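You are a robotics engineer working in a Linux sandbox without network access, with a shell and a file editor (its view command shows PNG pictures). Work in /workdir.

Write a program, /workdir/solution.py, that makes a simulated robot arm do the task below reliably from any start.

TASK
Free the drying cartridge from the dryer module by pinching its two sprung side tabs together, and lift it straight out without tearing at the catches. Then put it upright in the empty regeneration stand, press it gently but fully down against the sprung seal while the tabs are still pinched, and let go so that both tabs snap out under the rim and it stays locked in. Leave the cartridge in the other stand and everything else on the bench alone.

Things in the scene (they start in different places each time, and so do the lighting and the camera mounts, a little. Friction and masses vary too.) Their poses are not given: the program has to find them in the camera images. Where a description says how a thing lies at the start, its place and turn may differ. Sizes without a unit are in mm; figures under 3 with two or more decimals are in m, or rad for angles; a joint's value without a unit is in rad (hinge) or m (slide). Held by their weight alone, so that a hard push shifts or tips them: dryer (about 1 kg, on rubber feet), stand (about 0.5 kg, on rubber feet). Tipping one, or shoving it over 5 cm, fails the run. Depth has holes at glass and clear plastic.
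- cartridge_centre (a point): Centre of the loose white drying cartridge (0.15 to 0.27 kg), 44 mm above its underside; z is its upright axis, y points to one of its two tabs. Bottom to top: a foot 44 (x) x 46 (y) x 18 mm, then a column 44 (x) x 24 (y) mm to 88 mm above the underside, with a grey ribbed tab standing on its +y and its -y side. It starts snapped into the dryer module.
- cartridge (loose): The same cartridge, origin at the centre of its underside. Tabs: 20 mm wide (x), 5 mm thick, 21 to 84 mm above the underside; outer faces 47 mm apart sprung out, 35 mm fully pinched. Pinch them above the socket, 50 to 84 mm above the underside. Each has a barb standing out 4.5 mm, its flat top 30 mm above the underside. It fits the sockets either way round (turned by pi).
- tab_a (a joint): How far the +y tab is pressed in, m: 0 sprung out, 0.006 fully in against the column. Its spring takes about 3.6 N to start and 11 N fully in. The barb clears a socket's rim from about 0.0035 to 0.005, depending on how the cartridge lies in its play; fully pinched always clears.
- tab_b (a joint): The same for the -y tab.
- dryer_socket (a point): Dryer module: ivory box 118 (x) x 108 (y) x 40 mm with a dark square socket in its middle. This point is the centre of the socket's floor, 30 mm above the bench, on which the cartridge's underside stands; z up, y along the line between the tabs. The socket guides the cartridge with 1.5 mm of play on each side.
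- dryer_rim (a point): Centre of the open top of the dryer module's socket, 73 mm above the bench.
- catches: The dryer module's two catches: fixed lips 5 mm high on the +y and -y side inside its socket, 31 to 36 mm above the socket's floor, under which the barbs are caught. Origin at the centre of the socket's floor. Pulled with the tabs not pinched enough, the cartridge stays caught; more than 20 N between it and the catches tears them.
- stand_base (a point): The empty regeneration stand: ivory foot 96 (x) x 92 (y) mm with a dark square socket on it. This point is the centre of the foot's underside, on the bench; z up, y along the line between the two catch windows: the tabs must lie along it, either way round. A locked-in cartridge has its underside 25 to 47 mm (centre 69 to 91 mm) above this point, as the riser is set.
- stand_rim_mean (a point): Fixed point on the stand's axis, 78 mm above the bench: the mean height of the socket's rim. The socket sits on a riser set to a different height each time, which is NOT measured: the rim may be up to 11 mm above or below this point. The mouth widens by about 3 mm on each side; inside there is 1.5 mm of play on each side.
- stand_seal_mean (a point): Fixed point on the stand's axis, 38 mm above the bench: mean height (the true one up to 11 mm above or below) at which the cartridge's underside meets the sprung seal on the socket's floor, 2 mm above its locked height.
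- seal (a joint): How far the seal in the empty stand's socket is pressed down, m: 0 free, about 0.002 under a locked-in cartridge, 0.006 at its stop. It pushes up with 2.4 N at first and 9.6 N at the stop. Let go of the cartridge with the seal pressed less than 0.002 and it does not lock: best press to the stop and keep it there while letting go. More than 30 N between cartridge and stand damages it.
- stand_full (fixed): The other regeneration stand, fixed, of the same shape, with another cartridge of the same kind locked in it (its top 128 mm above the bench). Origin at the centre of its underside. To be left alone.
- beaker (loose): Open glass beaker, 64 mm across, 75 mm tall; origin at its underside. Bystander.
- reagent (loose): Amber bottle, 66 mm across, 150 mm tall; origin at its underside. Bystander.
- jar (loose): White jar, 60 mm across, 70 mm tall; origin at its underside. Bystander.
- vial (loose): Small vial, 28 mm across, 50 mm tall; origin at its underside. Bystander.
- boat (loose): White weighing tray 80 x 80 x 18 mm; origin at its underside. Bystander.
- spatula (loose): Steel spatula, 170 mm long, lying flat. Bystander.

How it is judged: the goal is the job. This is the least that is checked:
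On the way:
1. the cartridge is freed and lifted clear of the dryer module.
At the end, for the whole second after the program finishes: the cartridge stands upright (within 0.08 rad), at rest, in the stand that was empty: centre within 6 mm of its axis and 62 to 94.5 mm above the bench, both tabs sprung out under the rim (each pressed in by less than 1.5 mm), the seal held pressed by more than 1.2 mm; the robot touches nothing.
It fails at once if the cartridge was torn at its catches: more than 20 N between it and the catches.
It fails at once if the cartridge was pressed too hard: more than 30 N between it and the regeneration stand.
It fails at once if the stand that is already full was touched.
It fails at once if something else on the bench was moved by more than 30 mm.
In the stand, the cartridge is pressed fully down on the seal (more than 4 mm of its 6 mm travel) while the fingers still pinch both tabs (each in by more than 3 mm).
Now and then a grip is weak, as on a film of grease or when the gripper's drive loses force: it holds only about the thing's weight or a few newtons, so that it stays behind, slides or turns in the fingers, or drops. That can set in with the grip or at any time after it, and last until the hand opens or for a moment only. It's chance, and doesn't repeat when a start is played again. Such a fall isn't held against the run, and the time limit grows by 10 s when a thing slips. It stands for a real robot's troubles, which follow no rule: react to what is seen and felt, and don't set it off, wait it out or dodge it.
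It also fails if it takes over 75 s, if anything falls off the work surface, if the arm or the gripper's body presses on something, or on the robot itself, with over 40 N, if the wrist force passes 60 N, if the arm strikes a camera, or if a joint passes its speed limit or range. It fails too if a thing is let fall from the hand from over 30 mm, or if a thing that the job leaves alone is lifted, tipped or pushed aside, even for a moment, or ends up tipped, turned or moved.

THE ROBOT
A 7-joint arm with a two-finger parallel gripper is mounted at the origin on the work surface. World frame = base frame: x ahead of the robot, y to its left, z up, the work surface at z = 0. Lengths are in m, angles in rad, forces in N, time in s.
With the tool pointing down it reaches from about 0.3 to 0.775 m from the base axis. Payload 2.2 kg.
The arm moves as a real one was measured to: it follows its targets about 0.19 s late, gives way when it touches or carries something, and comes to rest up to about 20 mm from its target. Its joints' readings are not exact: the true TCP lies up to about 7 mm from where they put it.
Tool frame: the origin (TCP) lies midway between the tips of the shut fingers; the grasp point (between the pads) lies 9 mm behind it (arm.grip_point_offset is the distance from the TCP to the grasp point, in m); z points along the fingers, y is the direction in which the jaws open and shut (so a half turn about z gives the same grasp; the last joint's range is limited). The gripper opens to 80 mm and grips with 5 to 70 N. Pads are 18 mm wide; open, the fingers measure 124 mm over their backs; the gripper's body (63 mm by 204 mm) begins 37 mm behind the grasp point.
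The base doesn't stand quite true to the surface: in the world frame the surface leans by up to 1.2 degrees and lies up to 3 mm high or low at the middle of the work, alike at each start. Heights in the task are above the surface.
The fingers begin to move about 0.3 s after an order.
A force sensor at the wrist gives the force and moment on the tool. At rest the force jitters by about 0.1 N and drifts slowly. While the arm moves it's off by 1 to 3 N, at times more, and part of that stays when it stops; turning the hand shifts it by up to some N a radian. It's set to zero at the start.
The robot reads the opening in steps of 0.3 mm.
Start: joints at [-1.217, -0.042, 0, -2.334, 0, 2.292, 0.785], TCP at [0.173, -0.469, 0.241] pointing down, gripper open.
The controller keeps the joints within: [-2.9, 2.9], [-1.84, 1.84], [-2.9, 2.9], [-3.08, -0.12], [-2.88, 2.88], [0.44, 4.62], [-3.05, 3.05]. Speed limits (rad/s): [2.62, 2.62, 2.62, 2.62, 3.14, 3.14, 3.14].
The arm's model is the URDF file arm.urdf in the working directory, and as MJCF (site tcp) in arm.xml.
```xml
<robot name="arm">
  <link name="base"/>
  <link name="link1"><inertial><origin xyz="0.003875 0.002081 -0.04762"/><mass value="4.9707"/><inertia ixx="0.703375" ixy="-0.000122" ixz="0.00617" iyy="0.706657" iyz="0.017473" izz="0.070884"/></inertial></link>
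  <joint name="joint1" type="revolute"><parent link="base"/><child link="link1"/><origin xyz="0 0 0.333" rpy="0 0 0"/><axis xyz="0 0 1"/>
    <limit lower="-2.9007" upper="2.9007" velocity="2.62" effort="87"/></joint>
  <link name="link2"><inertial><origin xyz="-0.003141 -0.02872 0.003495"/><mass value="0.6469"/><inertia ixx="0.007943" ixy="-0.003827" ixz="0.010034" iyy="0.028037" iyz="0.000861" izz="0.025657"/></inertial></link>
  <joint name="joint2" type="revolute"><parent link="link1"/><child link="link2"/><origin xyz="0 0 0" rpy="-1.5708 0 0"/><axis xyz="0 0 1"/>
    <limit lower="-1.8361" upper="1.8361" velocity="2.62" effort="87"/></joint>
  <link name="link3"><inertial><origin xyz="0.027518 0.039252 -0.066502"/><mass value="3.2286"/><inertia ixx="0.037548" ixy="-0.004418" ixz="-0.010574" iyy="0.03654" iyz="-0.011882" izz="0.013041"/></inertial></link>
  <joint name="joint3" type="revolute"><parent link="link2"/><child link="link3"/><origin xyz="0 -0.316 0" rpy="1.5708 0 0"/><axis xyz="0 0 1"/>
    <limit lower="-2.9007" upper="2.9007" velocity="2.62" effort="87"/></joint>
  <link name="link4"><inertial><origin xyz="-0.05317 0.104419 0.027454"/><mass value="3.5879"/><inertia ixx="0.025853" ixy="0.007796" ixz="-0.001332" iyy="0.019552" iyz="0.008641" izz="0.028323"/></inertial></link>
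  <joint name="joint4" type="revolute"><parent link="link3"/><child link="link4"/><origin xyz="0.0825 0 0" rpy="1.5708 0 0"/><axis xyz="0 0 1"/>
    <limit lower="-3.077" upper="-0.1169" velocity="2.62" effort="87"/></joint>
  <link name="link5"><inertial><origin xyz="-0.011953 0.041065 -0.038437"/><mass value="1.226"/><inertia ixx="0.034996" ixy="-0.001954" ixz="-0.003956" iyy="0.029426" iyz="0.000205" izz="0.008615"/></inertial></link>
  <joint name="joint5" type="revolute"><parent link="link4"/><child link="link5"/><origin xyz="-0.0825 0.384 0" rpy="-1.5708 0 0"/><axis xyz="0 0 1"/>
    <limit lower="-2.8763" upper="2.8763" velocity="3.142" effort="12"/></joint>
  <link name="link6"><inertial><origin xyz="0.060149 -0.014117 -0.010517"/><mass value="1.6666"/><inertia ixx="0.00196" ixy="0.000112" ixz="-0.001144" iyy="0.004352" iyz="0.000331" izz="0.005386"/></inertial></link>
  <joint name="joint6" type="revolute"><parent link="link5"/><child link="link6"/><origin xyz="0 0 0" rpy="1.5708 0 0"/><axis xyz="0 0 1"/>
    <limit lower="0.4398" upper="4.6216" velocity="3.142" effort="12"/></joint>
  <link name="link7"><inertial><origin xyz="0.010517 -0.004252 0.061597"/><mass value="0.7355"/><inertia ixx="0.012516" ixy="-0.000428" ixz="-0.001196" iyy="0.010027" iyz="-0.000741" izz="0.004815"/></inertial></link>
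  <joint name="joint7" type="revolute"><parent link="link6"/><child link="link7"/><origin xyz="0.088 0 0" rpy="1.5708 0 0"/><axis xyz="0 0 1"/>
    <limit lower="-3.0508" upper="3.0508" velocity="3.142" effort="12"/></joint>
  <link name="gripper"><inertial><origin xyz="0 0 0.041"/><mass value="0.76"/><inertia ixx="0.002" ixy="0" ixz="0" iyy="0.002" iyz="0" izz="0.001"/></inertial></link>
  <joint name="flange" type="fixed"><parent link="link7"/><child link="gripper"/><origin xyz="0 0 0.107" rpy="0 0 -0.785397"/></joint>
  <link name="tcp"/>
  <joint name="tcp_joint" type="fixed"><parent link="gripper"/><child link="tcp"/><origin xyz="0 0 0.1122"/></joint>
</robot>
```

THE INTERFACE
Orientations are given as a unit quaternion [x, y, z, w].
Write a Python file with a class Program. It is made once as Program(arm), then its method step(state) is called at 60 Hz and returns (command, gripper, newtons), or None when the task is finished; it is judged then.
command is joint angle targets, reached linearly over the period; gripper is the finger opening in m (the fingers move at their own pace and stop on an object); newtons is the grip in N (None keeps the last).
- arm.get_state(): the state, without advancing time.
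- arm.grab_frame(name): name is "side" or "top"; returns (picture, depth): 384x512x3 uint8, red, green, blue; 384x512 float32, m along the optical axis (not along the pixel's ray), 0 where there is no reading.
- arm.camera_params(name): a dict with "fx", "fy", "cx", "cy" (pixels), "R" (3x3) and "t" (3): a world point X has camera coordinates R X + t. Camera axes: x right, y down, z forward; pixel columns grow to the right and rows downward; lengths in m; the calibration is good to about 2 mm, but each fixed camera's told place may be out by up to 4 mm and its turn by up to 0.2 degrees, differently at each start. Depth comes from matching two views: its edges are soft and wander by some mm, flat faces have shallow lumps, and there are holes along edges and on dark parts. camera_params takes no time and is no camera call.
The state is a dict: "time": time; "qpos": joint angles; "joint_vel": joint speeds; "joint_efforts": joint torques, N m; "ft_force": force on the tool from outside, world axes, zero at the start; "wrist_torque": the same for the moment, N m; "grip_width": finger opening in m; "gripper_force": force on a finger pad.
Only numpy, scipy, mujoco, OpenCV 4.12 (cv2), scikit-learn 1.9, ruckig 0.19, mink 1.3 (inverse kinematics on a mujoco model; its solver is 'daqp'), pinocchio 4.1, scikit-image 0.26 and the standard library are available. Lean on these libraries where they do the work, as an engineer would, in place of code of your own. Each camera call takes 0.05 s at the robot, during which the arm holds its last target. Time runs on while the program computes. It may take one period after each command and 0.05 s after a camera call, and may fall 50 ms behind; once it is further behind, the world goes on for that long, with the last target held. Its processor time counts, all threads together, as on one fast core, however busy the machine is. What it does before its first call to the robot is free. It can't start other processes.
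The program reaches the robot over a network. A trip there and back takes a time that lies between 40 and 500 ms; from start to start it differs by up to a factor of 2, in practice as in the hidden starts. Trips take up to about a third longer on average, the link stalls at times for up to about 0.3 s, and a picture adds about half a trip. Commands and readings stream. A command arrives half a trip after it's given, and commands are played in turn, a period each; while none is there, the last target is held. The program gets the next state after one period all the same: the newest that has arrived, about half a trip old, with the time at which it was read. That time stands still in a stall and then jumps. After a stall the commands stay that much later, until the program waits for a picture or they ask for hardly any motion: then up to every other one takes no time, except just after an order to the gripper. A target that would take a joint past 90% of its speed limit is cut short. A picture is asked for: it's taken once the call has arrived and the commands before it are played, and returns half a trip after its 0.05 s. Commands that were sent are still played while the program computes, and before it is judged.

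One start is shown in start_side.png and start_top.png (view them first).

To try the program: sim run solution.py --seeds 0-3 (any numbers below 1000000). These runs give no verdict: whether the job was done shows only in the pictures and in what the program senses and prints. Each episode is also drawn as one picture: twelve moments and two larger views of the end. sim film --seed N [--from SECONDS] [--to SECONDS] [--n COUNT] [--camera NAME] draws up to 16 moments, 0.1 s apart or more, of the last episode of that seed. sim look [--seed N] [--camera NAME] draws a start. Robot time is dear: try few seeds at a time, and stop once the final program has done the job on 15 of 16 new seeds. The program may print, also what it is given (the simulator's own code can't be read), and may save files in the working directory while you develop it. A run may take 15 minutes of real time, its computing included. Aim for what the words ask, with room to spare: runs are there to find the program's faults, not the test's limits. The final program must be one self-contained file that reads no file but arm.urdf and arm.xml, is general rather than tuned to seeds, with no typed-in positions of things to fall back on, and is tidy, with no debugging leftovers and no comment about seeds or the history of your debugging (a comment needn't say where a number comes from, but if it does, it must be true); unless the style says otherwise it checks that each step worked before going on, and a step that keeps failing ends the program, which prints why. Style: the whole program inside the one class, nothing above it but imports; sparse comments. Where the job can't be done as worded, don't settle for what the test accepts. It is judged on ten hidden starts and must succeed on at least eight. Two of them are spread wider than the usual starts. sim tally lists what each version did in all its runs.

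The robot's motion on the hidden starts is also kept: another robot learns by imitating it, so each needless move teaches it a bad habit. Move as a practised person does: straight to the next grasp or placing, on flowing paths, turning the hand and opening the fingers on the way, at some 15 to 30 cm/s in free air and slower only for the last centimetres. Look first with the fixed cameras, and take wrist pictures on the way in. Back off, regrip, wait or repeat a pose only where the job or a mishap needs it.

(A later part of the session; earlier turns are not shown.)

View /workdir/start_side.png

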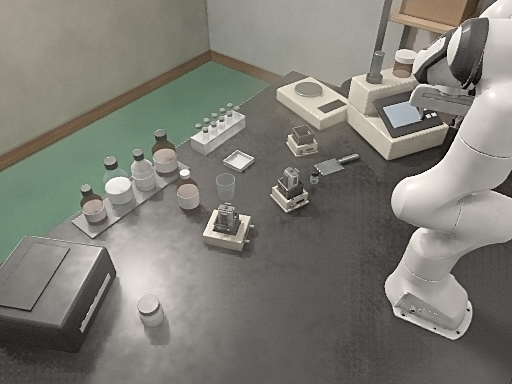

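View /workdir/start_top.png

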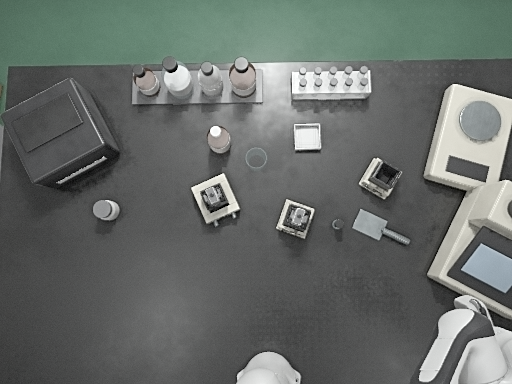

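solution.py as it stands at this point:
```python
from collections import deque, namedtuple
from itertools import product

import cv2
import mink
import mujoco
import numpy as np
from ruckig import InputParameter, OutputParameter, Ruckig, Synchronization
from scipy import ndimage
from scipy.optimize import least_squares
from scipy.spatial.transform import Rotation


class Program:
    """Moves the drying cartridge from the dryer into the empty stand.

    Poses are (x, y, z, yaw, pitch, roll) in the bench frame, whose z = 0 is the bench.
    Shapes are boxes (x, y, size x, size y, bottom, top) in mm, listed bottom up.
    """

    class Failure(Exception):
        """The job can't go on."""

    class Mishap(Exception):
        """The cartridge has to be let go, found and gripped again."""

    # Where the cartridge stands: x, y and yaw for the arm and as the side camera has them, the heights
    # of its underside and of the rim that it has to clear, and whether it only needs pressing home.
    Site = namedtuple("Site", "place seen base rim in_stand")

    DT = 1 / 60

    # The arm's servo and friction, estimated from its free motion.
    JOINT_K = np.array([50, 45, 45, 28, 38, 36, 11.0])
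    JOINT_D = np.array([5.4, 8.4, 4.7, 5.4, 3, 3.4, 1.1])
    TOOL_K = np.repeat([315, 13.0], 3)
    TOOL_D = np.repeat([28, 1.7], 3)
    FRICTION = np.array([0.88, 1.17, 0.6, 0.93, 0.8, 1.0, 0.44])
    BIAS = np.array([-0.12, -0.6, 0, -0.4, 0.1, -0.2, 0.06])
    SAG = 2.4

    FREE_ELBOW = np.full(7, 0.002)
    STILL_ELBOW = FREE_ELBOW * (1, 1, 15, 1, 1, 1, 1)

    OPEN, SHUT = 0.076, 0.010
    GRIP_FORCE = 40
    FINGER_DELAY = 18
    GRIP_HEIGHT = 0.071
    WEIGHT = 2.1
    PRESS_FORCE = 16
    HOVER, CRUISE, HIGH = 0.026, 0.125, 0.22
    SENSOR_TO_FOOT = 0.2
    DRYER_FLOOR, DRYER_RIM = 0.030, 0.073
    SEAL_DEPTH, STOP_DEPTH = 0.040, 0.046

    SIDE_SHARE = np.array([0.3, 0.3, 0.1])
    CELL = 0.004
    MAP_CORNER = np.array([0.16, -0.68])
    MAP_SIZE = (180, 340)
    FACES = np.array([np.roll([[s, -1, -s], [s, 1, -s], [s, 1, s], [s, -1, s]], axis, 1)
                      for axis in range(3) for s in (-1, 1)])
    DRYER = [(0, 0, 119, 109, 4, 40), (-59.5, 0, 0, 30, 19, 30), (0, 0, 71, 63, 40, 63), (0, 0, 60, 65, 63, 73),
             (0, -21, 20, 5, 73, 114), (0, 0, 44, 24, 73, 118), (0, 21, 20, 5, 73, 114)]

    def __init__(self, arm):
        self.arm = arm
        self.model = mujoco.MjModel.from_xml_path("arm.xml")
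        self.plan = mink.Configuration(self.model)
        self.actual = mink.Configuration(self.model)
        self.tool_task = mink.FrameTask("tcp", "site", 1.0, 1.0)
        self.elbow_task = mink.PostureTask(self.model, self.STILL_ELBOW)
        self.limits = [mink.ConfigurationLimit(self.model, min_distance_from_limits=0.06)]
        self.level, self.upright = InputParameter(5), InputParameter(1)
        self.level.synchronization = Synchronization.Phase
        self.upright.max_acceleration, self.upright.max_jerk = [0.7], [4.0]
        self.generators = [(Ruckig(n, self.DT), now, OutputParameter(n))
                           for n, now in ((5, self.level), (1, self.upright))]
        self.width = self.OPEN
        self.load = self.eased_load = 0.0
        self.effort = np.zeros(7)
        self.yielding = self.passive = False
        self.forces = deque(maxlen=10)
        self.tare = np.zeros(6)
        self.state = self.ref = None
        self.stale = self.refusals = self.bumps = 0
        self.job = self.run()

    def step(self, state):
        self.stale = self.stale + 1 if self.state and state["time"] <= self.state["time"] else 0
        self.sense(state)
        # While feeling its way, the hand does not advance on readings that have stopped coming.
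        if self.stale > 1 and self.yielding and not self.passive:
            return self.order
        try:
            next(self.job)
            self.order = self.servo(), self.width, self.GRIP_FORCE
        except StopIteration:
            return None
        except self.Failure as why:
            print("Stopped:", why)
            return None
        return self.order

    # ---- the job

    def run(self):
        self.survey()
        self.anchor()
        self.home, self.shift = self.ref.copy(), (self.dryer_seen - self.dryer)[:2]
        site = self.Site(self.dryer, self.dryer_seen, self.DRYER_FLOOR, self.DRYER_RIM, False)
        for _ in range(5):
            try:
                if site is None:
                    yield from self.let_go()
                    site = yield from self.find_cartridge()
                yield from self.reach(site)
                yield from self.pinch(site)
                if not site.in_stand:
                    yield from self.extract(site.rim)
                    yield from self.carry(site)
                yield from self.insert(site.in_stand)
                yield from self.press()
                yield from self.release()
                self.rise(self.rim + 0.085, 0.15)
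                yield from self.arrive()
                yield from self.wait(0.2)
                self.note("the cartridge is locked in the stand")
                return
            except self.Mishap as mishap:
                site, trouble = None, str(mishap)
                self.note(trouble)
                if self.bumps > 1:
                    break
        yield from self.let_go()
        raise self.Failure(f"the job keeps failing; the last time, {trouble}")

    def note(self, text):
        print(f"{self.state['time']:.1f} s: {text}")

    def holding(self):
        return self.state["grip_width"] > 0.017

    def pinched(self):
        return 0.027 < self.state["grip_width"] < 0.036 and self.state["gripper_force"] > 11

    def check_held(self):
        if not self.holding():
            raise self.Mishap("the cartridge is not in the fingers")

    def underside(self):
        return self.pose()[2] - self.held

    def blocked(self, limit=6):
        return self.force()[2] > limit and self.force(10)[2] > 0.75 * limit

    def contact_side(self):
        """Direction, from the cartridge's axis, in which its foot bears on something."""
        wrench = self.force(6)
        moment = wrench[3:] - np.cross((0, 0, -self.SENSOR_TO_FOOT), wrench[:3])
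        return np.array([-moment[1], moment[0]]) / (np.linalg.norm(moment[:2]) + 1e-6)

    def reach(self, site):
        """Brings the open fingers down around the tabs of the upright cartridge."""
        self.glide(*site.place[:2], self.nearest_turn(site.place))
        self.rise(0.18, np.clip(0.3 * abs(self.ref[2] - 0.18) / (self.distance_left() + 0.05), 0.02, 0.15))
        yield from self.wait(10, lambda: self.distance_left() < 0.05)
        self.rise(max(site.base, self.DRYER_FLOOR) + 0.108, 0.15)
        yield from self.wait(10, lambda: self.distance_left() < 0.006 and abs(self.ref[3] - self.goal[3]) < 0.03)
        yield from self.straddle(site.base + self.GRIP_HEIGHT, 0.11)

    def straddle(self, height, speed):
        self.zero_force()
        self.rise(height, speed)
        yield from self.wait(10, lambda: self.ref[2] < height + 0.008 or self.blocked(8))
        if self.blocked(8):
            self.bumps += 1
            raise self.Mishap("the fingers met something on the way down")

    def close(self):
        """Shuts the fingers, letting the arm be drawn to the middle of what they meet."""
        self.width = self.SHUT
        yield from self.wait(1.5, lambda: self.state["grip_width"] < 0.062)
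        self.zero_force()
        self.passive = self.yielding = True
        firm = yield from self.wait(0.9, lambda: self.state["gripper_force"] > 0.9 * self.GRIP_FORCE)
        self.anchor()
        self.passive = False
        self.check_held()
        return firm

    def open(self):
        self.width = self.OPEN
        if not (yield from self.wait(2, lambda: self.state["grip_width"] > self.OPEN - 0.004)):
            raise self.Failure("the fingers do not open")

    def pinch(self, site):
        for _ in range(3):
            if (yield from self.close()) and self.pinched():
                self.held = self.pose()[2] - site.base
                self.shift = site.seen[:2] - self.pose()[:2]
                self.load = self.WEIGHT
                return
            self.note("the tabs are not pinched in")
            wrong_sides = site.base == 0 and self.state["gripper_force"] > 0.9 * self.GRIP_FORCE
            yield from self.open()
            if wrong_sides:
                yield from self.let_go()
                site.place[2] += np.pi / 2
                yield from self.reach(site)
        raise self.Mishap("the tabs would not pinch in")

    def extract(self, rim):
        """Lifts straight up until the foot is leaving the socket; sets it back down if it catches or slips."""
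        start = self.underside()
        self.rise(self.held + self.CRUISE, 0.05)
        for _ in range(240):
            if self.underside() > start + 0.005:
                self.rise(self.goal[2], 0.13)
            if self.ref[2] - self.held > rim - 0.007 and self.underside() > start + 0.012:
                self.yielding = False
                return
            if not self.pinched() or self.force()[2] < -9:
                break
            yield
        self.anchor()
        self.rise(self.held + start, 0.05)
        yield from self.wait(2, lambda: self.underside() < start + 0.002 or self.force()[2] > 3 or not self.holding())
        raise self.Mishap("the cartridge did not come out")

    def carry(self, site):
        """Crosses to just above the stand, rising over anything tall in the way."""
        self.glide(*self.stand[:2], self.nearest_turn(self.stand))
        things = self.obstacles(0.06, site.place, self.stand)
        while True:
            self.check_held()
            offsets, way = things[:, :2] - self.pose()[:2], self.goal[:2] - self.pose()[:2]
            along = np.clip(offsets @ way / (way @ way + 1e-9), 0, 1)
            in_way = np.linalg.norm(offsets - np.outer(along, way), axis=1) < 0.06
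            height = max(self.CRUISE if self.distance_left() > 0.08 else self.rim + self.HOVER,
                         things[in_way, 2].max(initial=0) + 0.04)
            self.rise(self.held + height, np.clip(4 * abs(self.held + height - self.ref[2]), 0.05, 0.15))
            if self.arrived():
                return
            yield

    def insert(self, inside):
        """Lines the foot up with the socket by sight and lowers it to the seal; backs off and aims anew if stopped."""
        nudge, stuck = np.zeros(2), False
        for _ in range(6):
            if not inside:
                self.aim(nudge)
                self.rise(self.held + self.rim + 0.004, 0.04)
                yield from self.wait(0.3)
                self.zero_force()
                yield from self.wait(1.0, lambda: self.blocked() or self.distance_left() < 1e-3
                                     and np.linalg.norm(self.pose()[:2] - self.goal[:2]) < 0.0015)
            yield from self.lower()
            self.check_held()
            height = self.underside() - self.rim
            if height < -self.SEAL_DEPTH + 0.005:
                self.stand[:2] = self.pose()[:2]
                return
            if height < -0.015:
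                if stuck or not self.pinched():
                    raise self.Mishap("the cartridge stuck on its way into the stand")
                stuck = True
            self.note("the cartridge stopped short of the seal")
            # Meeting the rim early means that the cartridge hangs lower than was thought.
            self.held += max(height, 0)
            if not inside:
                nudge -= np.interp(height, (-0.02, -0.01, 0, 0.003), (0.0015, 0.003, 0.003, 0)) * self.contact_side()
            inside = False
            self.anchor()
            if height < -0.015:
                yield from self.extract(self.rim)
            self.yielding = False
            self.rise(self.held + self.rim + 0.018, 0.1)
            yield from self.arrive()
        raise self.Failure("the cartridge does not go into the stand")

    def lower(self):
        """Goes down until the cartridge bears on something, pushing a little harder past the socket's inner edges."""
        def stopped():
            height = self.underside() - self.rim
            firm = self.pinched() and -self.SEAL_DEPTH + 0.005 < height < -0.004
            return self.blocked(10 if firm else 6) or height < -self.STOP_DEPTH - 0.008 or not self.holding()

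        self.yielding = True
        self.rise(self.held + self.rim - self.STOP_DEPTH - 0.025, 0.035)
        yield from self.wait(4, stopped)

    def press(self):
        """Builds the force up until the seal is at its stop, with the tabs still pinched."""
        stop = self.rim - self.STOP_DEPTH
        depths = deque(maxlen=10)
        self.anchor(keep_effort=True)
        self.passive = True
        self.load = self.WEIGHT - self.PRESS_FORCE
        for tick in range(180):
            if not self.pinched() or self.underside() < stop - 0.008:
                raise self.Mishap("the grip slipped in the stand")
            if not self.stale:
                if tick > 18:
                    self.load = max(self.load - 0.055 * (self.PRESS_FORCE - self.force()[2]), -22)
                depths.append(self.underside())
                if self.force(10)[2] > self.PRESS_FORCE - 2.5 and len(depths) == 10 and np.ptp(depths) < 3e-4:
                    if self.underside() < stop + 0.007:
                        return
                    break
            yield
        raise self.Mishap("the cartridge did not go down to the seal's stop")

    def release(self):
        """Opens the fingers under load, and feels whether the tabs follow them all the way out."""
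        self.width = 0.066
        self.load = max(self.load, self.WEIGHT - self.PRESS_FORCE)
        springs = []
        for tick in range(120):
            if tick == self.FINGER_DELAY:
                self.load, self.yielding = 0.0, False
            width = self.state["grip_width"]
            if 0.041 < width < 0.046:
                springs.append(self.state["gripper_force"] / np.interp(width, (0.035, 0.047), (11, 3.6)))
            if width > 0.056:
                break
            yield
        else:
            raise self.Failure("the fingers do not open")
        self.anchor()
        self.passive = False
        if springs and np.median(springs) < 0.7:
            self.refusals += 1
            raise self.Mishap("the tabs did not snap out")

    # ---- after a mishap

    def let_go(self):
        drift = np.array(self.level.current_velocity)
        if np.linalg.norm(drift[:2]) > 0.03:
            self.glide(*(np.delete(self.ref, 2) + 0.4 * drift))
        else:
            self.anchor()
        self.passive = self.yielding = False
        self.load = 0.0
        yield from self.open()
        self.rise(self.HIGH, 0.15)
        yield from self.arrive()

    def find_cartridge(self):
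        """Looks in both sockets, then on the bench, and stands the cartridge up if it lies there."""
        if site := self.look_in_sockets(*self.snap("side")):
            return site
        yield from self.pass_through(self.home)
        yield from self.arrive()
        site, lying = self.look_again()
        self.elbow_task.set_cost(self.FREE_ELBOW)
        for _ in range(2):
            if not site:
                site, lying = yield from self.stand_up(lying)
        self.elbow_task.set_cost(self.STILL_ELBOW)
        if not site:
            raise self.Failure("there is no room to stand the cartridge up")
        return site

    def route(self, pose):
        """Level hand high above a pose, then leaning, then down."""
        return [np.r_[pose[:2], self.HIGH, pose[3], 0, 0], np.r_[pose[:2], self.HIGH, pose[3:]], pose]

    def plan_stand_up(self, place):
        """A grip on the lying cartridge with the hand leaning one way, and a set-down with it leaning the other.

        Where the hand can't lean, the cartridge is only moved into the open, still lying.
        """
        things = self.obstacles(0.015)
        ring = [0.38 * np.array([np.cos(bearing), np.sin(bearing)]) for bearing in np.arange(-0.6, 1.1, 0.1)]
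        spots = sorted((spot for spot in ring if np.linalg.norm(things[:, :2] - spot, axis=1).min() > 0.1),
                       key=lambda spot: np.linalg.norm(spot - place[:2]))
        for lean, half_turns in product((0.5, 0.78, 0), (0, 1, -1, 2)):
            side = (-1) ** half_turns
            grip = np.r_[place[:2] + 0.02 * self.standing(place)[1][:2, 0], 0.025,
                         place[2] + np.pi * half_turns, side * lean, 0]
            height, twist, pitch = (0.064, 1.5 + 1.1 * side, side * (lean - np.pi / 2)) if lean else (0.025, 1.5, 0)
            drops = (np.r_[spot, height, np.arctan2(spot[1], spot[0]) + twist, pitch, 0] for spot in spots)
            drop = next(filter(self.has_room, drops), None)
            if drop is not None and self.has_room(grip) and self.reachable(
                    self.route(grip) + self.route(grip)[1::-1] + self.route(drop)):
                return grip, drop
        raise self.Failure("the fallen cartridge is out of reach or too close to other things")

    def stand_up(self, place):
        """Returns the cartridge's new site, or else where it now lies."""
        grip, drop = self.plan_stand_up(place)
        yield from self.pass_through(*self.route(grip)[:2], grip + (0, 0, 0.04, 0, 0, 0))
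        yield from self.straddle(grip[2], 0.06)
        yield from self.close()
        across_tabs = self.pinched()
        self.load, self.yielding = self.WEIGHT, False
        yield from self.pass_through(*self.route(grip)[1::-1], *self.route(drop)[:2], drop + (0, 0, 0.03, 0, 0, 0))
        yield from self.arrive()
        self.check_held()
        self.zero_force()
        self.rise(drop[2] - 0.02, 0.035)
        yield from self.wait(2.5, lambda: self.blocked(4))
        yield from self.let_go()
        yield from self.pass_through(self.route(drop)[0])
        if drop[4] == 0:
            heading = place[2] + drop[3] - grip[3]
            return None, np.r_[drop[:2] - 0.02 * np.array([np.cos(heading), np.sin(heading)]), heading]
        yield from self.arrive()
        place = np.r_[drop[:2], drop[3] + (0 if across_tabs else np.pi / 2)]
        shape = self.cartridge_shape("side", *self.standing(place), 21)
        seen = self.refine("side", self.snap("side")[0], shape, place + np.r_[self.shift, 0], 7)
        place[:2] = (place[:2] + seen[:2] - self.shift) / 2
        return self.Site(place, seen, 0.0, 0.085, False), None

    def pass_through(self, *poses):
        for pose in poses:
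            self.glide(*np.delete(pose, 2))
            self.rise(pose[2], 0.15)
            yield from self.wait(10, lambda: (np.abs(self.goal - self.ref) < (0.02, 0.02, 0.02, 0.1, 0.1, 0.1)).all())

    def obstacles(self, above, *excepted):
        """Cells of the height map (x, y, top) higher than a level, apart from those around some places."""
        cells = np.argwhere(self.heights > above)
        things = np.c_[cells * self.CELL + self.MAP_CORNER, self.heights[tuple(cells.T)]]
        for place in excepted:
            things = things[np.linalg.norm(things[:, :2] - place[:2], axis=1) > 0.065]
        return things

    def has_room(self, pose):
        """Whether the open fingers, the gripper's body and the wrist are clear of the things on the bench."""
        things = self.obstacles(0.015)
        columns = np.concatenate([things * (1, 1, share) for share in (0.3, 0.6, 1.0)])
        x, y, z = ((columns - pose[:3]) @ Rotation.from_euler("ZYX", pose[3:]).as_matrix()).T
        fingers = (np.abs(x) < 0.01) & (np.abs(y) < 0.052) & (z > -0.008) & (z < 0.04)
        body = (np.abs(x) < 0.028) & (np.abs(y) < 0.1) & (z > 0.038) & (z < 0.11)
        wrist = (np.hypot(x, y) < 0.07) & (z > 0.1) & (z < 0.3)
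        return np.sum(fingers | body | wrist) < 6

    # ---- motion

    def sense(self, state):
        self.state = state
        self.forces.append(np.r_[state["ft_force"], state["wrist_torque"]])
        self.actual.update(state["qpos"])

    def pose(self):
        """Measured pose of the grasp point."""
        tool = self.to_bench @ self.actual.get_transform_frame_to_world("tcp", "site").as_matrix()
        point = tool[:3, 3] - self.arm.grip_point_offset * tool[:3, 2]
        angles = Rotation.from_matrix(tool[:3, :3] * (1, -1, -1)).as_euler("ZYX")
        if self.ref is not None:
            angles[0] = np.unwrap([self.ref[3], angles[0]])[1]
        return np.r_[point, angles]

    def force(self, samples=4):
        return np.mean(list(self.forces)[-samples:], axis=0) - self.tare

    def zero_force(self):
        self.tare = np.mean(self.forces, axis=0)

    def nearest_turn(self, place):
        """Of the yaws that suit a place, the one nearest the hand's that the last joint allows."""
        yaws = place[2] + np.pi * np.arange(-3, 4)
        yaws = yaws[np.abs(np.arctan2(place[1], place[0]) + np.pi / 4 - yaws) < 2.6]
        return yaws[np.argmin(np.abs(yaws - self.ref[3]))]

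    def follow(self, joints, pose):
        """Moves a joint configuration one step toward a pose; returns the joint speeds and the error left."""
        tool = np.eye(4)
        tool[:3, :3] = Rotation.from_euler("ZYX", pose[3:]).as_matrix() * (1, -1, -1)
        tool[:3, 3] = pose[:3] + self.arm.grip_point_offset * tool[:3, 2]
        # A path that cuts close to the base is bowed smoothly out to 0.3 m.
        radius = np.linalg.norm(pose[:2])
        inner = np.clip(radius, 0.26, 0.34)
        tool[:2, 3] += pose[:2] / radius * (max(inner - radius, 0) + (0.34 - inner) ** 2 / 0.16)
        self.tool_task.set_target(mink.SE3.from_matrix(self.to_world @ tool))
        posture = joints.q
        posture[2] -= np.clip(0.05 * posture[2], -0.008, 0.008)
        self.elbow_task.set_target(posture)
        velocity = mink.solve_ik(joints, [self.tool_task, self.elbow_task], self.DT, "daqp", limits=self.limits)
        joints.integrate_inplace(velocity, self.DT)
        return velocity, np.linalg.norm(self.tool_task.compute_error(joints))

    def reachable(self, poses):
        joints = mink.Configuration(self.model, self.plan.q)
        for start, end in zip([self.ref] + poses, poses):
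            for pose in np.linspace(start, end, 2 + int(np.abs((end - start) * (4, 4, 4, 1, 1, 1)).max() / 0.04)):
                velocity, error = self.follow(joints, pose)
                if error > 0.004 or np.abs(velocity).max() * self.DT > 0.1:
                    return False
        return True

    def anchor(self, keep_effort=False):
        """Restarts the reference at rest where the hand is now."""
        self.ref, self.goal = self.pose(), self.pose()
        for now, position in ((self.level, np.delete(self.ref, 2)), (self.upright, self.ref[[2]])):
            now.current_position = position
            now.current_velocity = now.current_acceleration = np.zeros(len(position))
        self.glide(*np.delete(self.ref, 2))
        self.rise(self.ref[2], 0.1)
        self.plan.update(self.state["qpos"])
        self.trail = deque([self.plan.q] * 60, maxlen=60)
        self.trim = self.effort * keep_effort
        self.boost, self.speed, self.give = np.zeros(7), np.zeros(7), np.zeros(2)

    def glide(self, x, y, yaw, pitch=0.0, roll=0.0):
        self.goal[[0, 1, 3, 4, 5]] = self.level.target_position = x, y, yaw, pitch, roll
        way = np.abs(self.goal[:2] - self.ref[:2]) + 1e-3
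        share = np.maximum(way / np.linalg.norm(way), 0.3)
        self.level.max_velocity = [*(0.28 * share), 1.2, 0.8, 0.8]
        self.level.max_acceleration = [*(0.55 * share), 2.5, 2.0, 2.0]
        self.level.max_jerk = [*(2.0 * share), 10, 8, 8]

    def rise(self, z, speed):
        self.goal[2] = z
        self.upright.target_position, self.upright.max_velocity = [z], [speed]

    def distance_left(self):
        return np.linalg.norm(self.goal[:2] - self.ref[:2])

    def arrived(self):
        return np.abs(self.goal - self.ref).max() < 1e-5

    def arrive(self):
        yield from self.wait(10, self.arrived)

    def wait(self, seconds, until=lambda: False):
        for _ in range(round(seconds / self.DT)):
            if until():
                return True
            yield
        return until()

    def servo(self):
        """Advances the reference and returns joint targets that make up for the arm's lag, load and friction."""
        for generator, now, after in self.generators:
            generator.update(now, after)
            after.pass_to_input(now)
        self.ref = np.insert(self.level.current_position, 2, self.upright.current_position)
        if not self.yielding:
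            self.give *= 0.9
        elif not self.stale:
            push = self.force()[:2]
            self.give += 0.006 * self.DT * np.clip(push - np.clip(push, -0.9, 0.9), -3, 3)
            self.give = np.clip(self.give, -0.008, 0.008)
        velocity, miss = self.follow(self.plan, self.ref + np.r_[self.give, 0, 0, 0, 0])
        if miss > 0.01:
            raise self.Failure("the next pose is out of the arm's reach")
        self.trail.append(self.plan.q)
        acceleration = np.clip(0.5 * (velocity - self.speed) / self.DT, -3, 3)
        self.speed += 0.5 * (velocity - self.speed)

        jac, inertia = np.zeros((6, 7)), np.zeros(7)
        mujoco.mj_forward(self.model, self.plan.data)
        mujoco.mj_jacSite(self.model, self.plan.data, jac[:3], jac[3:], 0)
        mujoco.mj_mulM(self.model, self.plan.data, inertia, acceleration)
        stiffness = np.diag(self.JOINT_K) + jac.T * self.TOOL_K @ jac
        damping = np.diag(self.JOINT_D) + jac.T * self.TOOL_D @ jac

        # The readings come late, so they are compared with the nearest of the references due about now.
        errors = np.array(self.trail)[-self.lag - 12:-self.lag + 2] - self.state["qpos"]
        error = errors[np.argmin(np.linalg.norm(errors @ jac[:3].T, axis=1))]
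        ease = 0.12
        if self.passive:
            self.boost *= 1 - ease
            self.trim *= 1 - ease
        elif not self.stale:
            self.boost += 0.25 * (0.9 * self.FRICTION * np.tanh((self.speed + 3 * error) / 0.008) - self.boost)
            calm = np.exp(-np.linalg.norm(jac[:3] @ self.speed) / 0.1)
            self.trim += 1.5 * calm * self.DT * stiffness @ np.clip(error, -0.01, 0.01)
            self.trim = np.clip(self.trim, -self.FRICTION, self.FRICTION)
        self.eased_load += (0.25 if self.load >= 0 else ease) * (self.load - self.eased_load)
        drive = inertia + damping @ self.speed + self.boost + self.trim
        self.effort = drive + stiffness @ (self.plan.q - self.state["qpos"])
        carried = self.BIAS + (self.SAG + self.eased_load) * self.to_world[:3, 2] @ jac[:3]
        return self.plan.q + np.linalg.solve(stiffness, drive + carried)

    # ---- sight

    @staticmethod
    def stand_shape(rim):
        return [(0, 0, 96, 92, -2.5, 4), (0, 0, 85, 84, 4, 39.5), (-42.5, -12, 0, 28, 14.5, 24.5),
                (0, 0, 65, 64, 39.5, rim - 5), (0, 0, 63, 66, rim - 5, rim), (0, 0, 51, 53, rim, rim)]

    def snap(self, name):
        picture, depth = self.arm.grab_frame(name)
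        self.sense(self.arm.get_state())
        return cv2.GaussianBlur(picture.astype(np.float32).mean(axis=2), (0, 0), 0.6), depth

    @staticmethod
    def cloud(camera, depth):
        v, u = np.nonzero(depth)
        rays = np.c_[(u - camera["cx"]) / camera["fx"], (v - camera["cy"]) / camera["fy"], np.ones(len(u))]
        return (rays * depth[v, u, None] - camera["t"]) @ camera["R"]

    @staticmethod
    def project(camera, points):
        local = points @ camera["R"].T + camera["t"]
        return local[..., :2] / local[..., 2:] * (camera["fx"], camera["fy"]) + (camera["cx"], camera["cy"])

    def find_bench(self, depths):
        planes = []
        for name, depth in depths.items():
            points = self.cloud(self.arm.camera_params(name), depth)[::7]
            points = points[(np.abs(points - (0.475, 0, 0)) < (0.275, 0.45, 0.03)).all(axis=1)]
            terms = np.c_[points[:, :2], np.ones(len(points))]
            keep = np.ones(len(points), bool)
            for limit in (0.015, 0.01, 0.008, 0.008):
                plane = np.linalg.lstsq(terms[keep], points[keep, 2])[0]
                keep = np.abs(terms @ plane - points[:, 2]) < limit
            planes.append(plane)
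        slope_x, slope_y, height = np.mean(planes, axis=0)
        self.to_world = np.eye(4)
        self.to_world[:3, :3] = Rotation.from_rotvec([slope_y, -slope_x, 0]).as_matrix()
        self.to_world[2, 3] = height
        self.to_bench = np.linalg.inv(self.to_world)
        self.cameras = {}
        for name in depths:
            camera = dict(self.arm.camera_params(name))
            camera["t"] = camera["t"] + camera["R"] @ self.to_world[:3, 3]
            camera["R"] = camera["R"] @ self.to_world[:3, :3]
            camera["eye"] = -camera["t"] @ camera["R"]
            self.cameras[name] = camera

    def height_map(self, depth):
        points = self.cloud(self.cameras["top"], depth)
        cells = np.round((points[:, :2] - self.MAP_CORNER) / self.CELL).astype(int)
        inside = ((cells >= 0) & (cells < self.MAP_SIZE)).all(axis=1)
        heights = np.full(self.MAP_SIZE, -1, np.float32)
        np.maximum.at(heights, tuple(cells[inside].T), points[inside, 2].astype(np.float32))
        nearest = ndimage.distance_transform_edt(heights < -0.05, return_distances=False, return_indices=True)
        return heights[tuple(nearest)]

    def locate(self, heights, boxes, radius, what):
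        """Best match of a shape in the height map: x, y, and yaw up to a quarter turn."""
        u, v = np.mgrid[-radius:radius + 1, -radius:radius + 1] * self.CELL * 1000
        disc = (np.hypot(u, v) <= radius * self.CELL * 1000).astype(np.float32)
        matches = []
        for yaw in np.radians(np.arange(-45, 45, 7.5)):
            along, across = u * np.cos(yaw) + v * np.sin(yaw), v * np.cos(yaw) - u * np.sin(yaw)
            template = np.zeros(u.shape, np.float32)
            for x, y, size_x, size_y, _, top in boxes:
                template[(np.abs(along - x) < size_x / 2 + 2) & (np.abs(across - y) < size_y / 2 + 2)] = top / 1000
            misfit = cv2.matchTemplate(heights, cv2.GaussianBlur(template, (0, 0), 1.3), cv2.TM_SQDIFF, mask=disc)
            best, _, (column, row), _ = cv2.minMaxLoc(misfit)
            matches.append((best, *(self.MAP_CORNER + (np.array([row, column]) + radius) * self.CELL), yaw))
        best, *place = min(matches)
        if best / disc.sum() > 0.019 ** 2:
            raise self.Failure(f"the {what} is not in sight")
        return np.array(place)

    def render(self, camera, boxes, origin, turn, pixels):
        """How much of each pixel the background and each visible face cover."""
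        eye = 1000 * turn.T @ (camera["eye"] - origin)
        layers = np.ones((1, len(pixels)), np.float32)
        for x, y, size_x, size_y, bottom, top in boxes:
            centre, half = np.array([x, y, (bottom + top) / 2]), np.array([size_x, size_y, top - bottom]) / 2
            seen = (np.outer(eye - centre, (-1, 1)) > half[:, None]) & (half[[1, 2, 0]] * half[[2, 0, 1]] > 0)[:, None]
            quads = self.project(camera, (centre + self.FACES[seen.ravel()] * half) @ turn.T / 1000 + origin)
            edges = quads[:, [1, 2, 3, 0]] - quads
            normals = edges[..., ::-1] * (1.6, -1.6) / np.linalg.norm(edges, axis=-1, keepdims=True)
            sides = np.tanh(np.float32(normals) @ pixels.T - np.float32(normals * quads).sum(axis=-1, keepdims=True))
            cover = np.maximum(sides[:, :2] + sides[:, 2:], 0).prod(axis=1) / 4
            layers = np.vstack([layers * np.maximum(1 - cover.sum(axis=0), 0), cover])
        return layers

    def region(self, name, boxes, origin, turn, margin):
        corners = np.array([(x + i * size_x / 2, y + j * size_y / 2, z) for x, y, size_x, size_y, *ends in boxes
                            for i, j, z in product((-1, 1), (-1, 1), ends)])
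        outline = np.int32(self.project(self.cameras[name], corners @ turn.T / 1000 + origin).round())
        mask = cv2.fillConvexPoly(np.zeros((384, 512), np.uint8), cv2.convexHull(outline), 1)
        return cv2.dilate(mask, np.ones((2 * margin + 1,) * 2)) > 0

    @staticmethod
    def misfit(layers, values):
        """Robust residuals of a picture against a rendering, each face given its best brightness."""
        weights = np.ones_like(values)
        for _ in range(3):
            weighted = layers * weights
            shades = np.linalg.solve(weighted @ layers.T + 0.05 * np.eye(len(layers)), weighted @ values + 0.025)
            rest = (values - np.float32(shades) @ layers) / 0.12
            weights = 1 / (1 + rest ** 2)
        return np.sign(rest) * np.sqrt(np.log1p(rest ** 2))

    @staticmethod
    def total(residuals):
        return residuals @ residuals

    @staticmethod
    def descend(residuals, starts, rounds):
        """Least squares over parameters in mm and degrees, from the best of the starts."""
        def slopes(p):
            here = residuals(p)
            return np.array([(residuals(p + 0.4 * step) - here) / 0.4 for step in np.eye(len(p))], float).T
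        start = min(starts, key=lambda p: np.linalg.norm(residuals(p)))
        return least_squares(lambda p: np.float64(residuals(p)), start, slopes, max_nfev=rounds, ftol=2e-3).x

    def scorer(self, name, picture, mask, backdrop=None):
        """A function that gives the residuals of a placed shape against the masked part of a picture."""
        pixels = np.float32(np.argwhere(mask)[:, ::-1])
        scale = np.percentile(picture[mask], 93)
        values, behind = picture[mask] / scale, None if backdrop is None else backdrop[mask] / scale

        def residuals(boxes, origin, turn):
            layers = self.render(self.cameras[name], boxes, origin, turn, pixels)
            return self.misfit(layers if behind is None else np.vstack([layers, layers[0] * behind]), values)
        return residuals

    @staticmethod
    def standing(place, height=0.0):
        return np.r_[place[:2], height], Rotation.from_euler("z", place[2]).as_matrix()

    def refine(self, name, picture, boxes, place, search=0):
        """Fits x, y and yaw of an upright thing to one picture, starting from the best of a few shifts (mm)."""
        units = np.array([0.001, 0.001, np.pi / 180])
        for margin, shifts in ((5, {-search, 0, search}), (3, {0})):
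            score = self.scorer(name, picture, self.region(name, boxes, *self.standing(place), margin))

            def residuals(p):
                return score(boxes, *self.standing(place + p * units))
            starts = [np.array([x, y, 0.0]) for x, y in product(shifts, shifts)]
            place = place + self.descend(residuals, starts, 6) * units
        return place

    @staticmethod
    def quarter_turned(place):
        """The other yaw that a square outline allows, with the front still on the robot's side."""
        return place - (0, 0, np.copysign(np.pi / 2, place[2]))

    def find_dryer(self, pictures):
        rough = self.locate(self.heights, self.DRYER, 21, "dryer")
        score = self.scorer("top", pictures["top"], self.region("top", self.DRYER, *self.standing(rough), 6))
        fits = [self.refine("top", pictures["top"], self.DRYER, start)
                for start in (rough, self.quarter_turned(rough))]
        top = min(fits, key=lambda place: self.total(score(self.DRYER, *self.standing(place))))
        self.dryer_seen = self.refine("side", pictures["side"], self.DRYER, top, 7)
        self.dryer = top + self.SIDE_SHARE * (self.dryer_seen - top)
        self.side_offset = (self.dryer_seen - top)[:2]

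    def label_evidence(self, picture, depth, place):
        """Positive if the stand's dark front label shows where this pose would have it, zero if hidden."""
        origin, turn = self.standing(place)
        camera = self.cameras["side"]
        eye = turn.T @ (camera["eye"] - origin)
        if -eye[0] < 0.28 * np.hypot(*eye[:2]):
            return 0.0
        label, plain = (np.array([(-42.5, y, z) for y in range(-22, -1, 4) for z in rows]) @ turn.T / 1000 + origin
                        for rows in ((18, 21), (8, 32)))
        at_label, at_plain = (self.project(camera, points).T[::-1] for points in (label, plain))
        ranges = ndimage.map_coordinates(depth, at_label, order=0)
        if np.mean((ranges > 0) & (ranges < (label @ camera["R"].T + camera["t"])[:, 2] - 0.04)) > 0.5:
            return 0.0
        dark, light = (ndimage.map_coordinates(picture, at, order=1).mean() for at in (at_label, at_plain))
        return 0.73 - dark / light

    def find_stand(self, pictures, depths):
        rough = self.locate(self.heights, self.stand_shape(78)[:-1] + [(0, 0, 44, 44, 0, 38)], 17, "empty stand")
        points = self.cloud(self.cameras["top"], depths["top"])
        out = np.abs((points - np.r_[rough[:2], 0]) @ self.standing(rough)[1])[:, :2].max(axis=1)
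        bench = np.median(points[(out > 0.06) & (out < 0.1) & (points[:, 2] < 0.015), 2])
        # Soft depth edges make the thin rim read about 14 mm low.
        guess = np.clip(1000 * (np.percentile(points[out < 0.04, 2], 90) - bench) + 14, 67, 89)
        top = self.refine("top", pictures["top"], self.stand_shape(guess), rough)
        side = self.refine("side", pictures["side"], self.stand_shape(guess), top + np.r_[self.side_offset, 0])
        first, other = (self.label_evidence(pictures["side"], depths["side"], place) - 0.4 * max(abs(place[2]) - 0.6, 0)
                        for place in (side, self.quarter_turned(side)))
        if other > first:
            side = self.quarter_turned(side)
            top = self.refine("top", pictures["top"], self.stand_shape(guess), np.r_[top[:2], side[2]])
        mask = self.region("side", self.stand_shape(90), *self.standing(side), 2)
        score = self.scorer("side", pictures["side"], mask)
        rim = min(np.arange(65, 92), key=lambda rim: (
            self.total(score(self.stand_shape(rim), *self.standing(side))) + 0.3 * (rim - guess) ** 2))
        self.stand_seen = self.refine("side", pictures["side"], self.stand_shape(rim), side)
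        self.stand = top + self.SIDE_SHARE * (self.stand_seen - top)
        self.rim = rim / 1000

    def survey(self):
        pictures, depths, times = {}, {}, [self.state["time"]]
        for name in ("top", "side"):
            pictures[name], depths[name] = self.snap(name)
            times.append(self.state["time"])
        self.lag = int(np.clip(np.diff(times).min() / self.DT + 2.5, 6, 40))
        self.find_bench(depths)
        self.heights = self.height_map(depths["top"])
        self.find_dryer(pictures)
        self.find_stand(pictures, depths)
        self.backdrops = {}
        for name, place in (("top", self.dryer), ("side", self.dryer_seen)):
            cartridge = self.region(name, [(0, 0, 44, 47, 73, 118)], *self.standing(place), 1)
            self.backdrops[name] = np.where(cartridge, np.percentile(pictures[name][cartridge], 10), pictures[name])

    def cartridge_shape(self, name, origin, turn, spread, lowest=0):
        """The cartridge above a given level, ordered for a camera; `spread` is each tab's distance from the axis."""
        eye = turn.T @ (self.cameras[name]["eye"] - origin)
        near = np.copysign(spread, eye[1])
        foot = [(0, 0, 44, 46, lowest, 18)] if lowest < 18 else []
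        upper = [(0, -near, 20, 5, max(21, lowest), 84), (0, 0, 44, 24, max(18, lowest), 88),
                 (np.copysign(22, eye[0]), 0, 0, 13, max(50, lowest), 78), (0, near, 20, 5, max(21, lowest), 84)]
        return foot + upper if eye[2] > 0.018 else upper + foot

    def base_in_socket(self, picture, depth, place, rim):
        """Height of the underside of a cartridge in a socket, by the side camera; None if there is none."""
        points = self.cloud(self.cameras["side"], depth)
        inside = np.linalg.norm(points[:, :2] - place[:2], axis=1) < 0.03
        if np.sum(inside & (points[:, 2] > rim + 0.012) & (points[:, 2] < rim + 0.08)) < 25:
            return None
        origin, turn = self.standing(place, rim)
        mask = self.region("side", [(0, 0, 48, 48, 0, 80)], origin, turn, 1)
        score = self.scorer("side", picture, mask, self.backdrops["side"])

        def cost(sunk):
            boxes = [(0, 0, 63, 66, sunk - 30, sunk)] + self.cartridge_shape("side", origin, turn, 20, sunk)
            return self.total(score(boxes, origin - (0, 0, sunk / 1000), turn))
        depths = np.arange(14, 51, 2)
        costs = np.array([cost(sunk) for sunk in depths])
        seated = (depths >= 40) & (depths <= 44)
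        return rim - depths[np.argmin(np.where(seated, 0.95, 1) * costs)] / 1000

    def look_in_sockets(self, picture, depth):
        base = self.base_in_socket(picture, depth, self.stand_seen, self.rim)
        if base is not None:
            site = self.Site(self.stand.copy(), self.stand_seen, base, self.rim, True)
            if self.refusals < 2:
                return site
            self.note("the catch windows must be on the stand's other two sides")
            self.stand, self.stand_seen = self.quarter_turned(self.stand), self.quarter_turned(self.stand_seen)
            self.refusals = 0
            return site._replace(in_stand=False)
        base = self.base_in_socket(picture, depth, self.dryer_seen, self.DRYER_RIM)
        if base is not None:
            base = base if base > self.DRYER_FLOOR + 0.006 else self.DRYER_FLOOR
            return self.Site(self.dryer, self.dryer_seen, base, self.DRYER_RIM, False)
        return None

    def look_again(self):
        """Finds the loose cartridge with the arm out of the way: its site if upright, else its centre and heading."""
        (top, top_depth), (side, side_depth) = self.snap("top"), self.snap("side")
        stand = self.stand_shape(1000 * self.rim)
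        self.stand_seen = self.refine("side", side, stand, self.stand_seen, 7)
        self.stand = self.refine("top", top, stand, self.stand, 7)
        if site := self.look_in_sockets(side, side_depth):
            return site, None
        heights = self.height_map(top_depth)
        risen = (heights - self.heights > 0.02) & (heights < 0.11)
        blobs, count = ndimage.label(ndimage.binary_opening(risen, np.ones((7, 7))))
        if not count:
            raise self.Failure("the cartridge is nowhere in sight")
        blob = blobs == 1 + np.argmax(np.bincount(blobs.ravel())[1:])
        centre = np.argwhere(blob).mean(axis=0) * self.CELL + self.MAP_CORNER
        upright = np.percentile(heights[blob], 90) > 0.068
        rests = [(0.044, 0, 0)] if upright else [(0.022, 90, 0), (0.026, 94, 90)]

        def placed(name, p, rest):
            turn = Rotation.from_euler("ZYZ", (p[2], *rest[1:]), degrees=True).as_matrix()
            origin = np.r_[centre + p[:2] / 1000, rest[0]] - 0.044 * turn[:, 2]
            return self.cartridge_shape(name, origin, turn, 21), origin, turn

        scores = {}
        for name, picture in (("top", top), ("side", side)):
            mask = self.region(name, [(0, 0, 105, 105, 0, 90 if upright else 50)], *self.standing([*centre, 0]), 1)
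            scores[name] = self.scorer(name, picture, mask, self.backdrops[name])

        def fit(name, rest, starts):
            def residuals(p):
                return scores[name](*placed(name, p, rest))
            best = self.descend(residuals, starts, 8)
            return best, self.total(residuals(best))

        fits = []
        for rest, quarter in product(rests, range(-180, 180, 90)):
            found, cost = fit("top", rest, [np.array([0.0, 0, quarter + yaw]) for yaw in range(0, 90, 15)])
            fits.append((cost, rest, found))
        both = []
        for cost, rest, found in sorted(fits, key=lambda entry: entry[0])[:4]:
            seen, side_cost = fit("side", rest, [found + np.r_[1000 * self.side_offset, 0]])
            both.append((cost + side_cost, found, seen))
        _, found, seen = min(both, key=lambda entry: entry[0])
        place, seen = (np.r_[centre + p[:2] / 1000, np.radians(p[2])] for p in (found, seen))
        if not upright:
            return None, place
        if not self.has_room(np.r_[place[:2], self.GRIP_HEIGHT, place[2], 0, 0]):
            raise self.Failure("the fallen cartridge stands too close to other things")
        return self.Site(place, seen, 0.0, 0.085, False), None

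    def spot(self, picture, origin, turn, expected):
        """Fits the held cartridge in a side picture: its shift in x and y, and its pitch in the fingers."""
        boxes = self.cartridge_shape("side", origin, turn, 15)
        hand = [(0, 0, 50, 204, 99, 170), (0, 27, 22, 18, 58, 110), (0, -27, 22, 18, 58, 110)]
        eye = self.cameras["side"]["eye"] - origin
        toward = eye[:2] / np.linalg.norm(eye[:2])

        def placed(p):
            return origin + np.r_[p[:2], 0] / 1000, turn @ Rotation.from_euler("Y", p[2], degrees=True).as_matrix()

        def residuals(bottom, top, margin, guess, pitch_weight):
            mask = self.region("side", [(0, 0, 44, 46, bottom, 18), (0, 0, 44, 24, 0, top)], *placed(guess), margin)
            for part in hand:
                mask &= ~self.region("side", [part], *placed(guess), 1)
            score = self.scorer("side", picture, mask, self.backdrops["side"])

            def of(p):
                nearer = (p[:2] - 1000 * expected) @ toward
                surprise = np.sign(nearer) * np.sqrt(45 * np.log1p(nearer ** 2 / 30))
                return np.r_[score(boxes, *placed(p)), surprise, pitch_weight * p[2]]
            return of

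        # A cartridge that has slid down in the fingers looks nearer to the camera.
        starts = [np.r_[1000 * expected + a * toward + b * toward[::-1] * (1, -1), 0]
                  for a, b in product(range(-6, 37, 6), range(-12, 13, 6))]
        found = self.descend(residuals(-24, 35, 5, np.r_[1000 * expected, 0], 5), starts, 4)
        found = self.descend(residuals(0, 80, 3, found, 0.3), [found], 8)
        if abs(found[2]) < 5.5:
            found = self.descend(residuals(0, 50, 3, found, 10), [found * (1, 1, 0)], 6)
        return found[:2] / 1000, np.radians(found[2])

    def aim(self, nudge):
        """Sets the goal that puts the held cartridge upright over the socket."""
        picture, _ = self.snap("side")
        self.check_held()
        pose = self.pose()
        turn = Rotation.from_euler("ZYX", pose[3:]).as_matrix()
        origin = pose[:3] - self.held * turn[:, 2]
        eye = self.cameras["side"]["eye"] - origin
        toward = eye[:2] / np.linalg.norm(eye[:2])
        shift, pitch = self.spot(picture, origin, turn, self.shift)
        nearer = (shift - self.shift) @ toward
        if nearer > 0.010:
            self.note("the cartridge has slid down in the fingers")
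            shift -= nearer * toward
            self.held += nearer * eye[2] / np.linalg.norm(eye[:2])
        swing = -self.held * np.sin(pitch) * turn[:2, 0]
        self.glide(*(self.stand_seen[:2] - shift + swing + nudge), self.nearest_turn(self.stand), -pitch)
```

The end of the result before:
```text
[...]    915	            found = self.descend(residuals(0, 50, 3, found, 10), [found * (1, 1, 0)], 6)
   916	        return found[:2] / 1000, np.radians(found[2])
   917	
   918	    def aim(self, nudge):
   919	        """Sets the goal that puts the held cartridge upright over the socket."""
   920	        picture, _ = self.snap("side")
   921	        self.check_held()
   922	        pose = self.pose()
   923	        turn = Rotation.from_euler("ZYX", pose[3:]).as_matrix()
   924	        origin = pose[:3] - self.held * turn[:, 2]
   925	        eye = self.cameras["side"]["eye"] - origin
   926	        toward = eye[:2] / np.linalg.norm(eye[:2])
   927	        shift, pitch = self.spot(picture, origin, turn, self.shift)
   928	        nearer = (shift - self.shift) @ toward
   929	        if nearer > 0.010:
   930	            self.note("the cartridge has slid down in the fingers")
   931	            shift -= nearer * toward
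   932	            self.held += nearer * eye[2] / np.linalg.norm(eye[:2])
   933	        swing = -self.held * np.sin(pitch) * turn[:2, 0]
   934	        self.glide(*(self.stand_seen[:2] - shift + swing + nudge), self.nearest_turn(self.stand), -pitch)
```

```bash
cd /workdir && python3 - <<'E'
s=open('solution.py').read()
s=s.replace("self.rise(self.held + height, np.clip(4 * abs(self.held + height - self.ref[2]), 0.05, 0.15))","self.rise(self.held + height, 0.13)")
s=s.replace("(self.PRESS_FORCE - self.force()[2]), -22)","(self.PRESS_FORCE - self.force()[2]), -24)")
open('solution.py','w').write(s)
E
cat dev/rec.py; sim run dev/rec.py --seeds 64; ls data | tail -3
```

```text
import sys, pickle, glob, numpy as np
sys.path.insert(0,'/workdir')
import solution
def claim():
    n=0
    while True:
        try: open(f'/workdir/data/run{n}.pkl','x').close(); return n
        except FileExistsError: n+=1
class Tap:
    def __init__(s,arm,o): s.a=arm; s.o=o; s.grip_point_offset=arm.grip_point_offset
    def get_state(s): return s.a.get_state()
    def camera_params(s,c): return s.a.camera_params(c)
    def grab_frame(s,c):
        f=s.a.grab_frame(c); s.o.pics.append((len(s.o.log),c,f,s.a.get_state())); return f
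class Program(solution.Program):
    def __init__(s,arm):
        s.log=[]; s.pics=[]; np.set_printoptions(precision=4,suppress=True,linewidth=200); super().__init__(Tap(arm,s))
    def step(s,st):
        try: r=super().step(st)
        except Exception:
            import traceback; traceback.print_exc(file=sys.stdout); r=None
        if r is None or st['time']>72:
            r=None
            n=claim(); print('log',n)
            keep={k:v for k,v in vars(s).items() if isinstance(v,(np.ndarray,float,int,dict))}
            pickle.dump((s.log,s.pics,{c:s.arm.camera_params(c) for c in ('top','side')},keep),open(f'/workdir/data/run{n}.pkl','wb'))
        else: s.log.append(dict(st,cmd=r[0],w=r[1],pose=s.pose(),ref=s.ref.copy(),give=s.give.copy(),F=s.force()[:3],load=s.eased_load,trim=s.trim.copy(),qref=s.plan.q))
        return r
    def release(s):
        print('pressed %.1f rim %.1f'%((s.underside()-s.rim)*1e3,s.rim*1e3),s.force()[:3].round(1),round(s.load,1),'dryer',s.dryer.round(2),'stand',s.stand.round(2),'lag',s.lag); yield from super().release()
seed 64: ran (13.58 s, 0.52 s of it while the program computed)
  peaks (forces smoothed over 0.04 s; joint_speed as a share of its limit): {'wrist_N': 13.91, 'joint_speed': 0.3}
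  printed:
    pressed -47.1 rim 85.0 [ 1.4 -0.8 14.3] -20.1 dryer [ 0.45  0.1  -0.22] stand [ 0.42 -0.16  0.07] lag 8
    12.2 s: the cartridge is locked in the stand
    log 44
seed 64 drawn, picture: /workdir/pics/film_59_64.png
1 run
run8.pkl
run9.pkl
sysid.pkl
```

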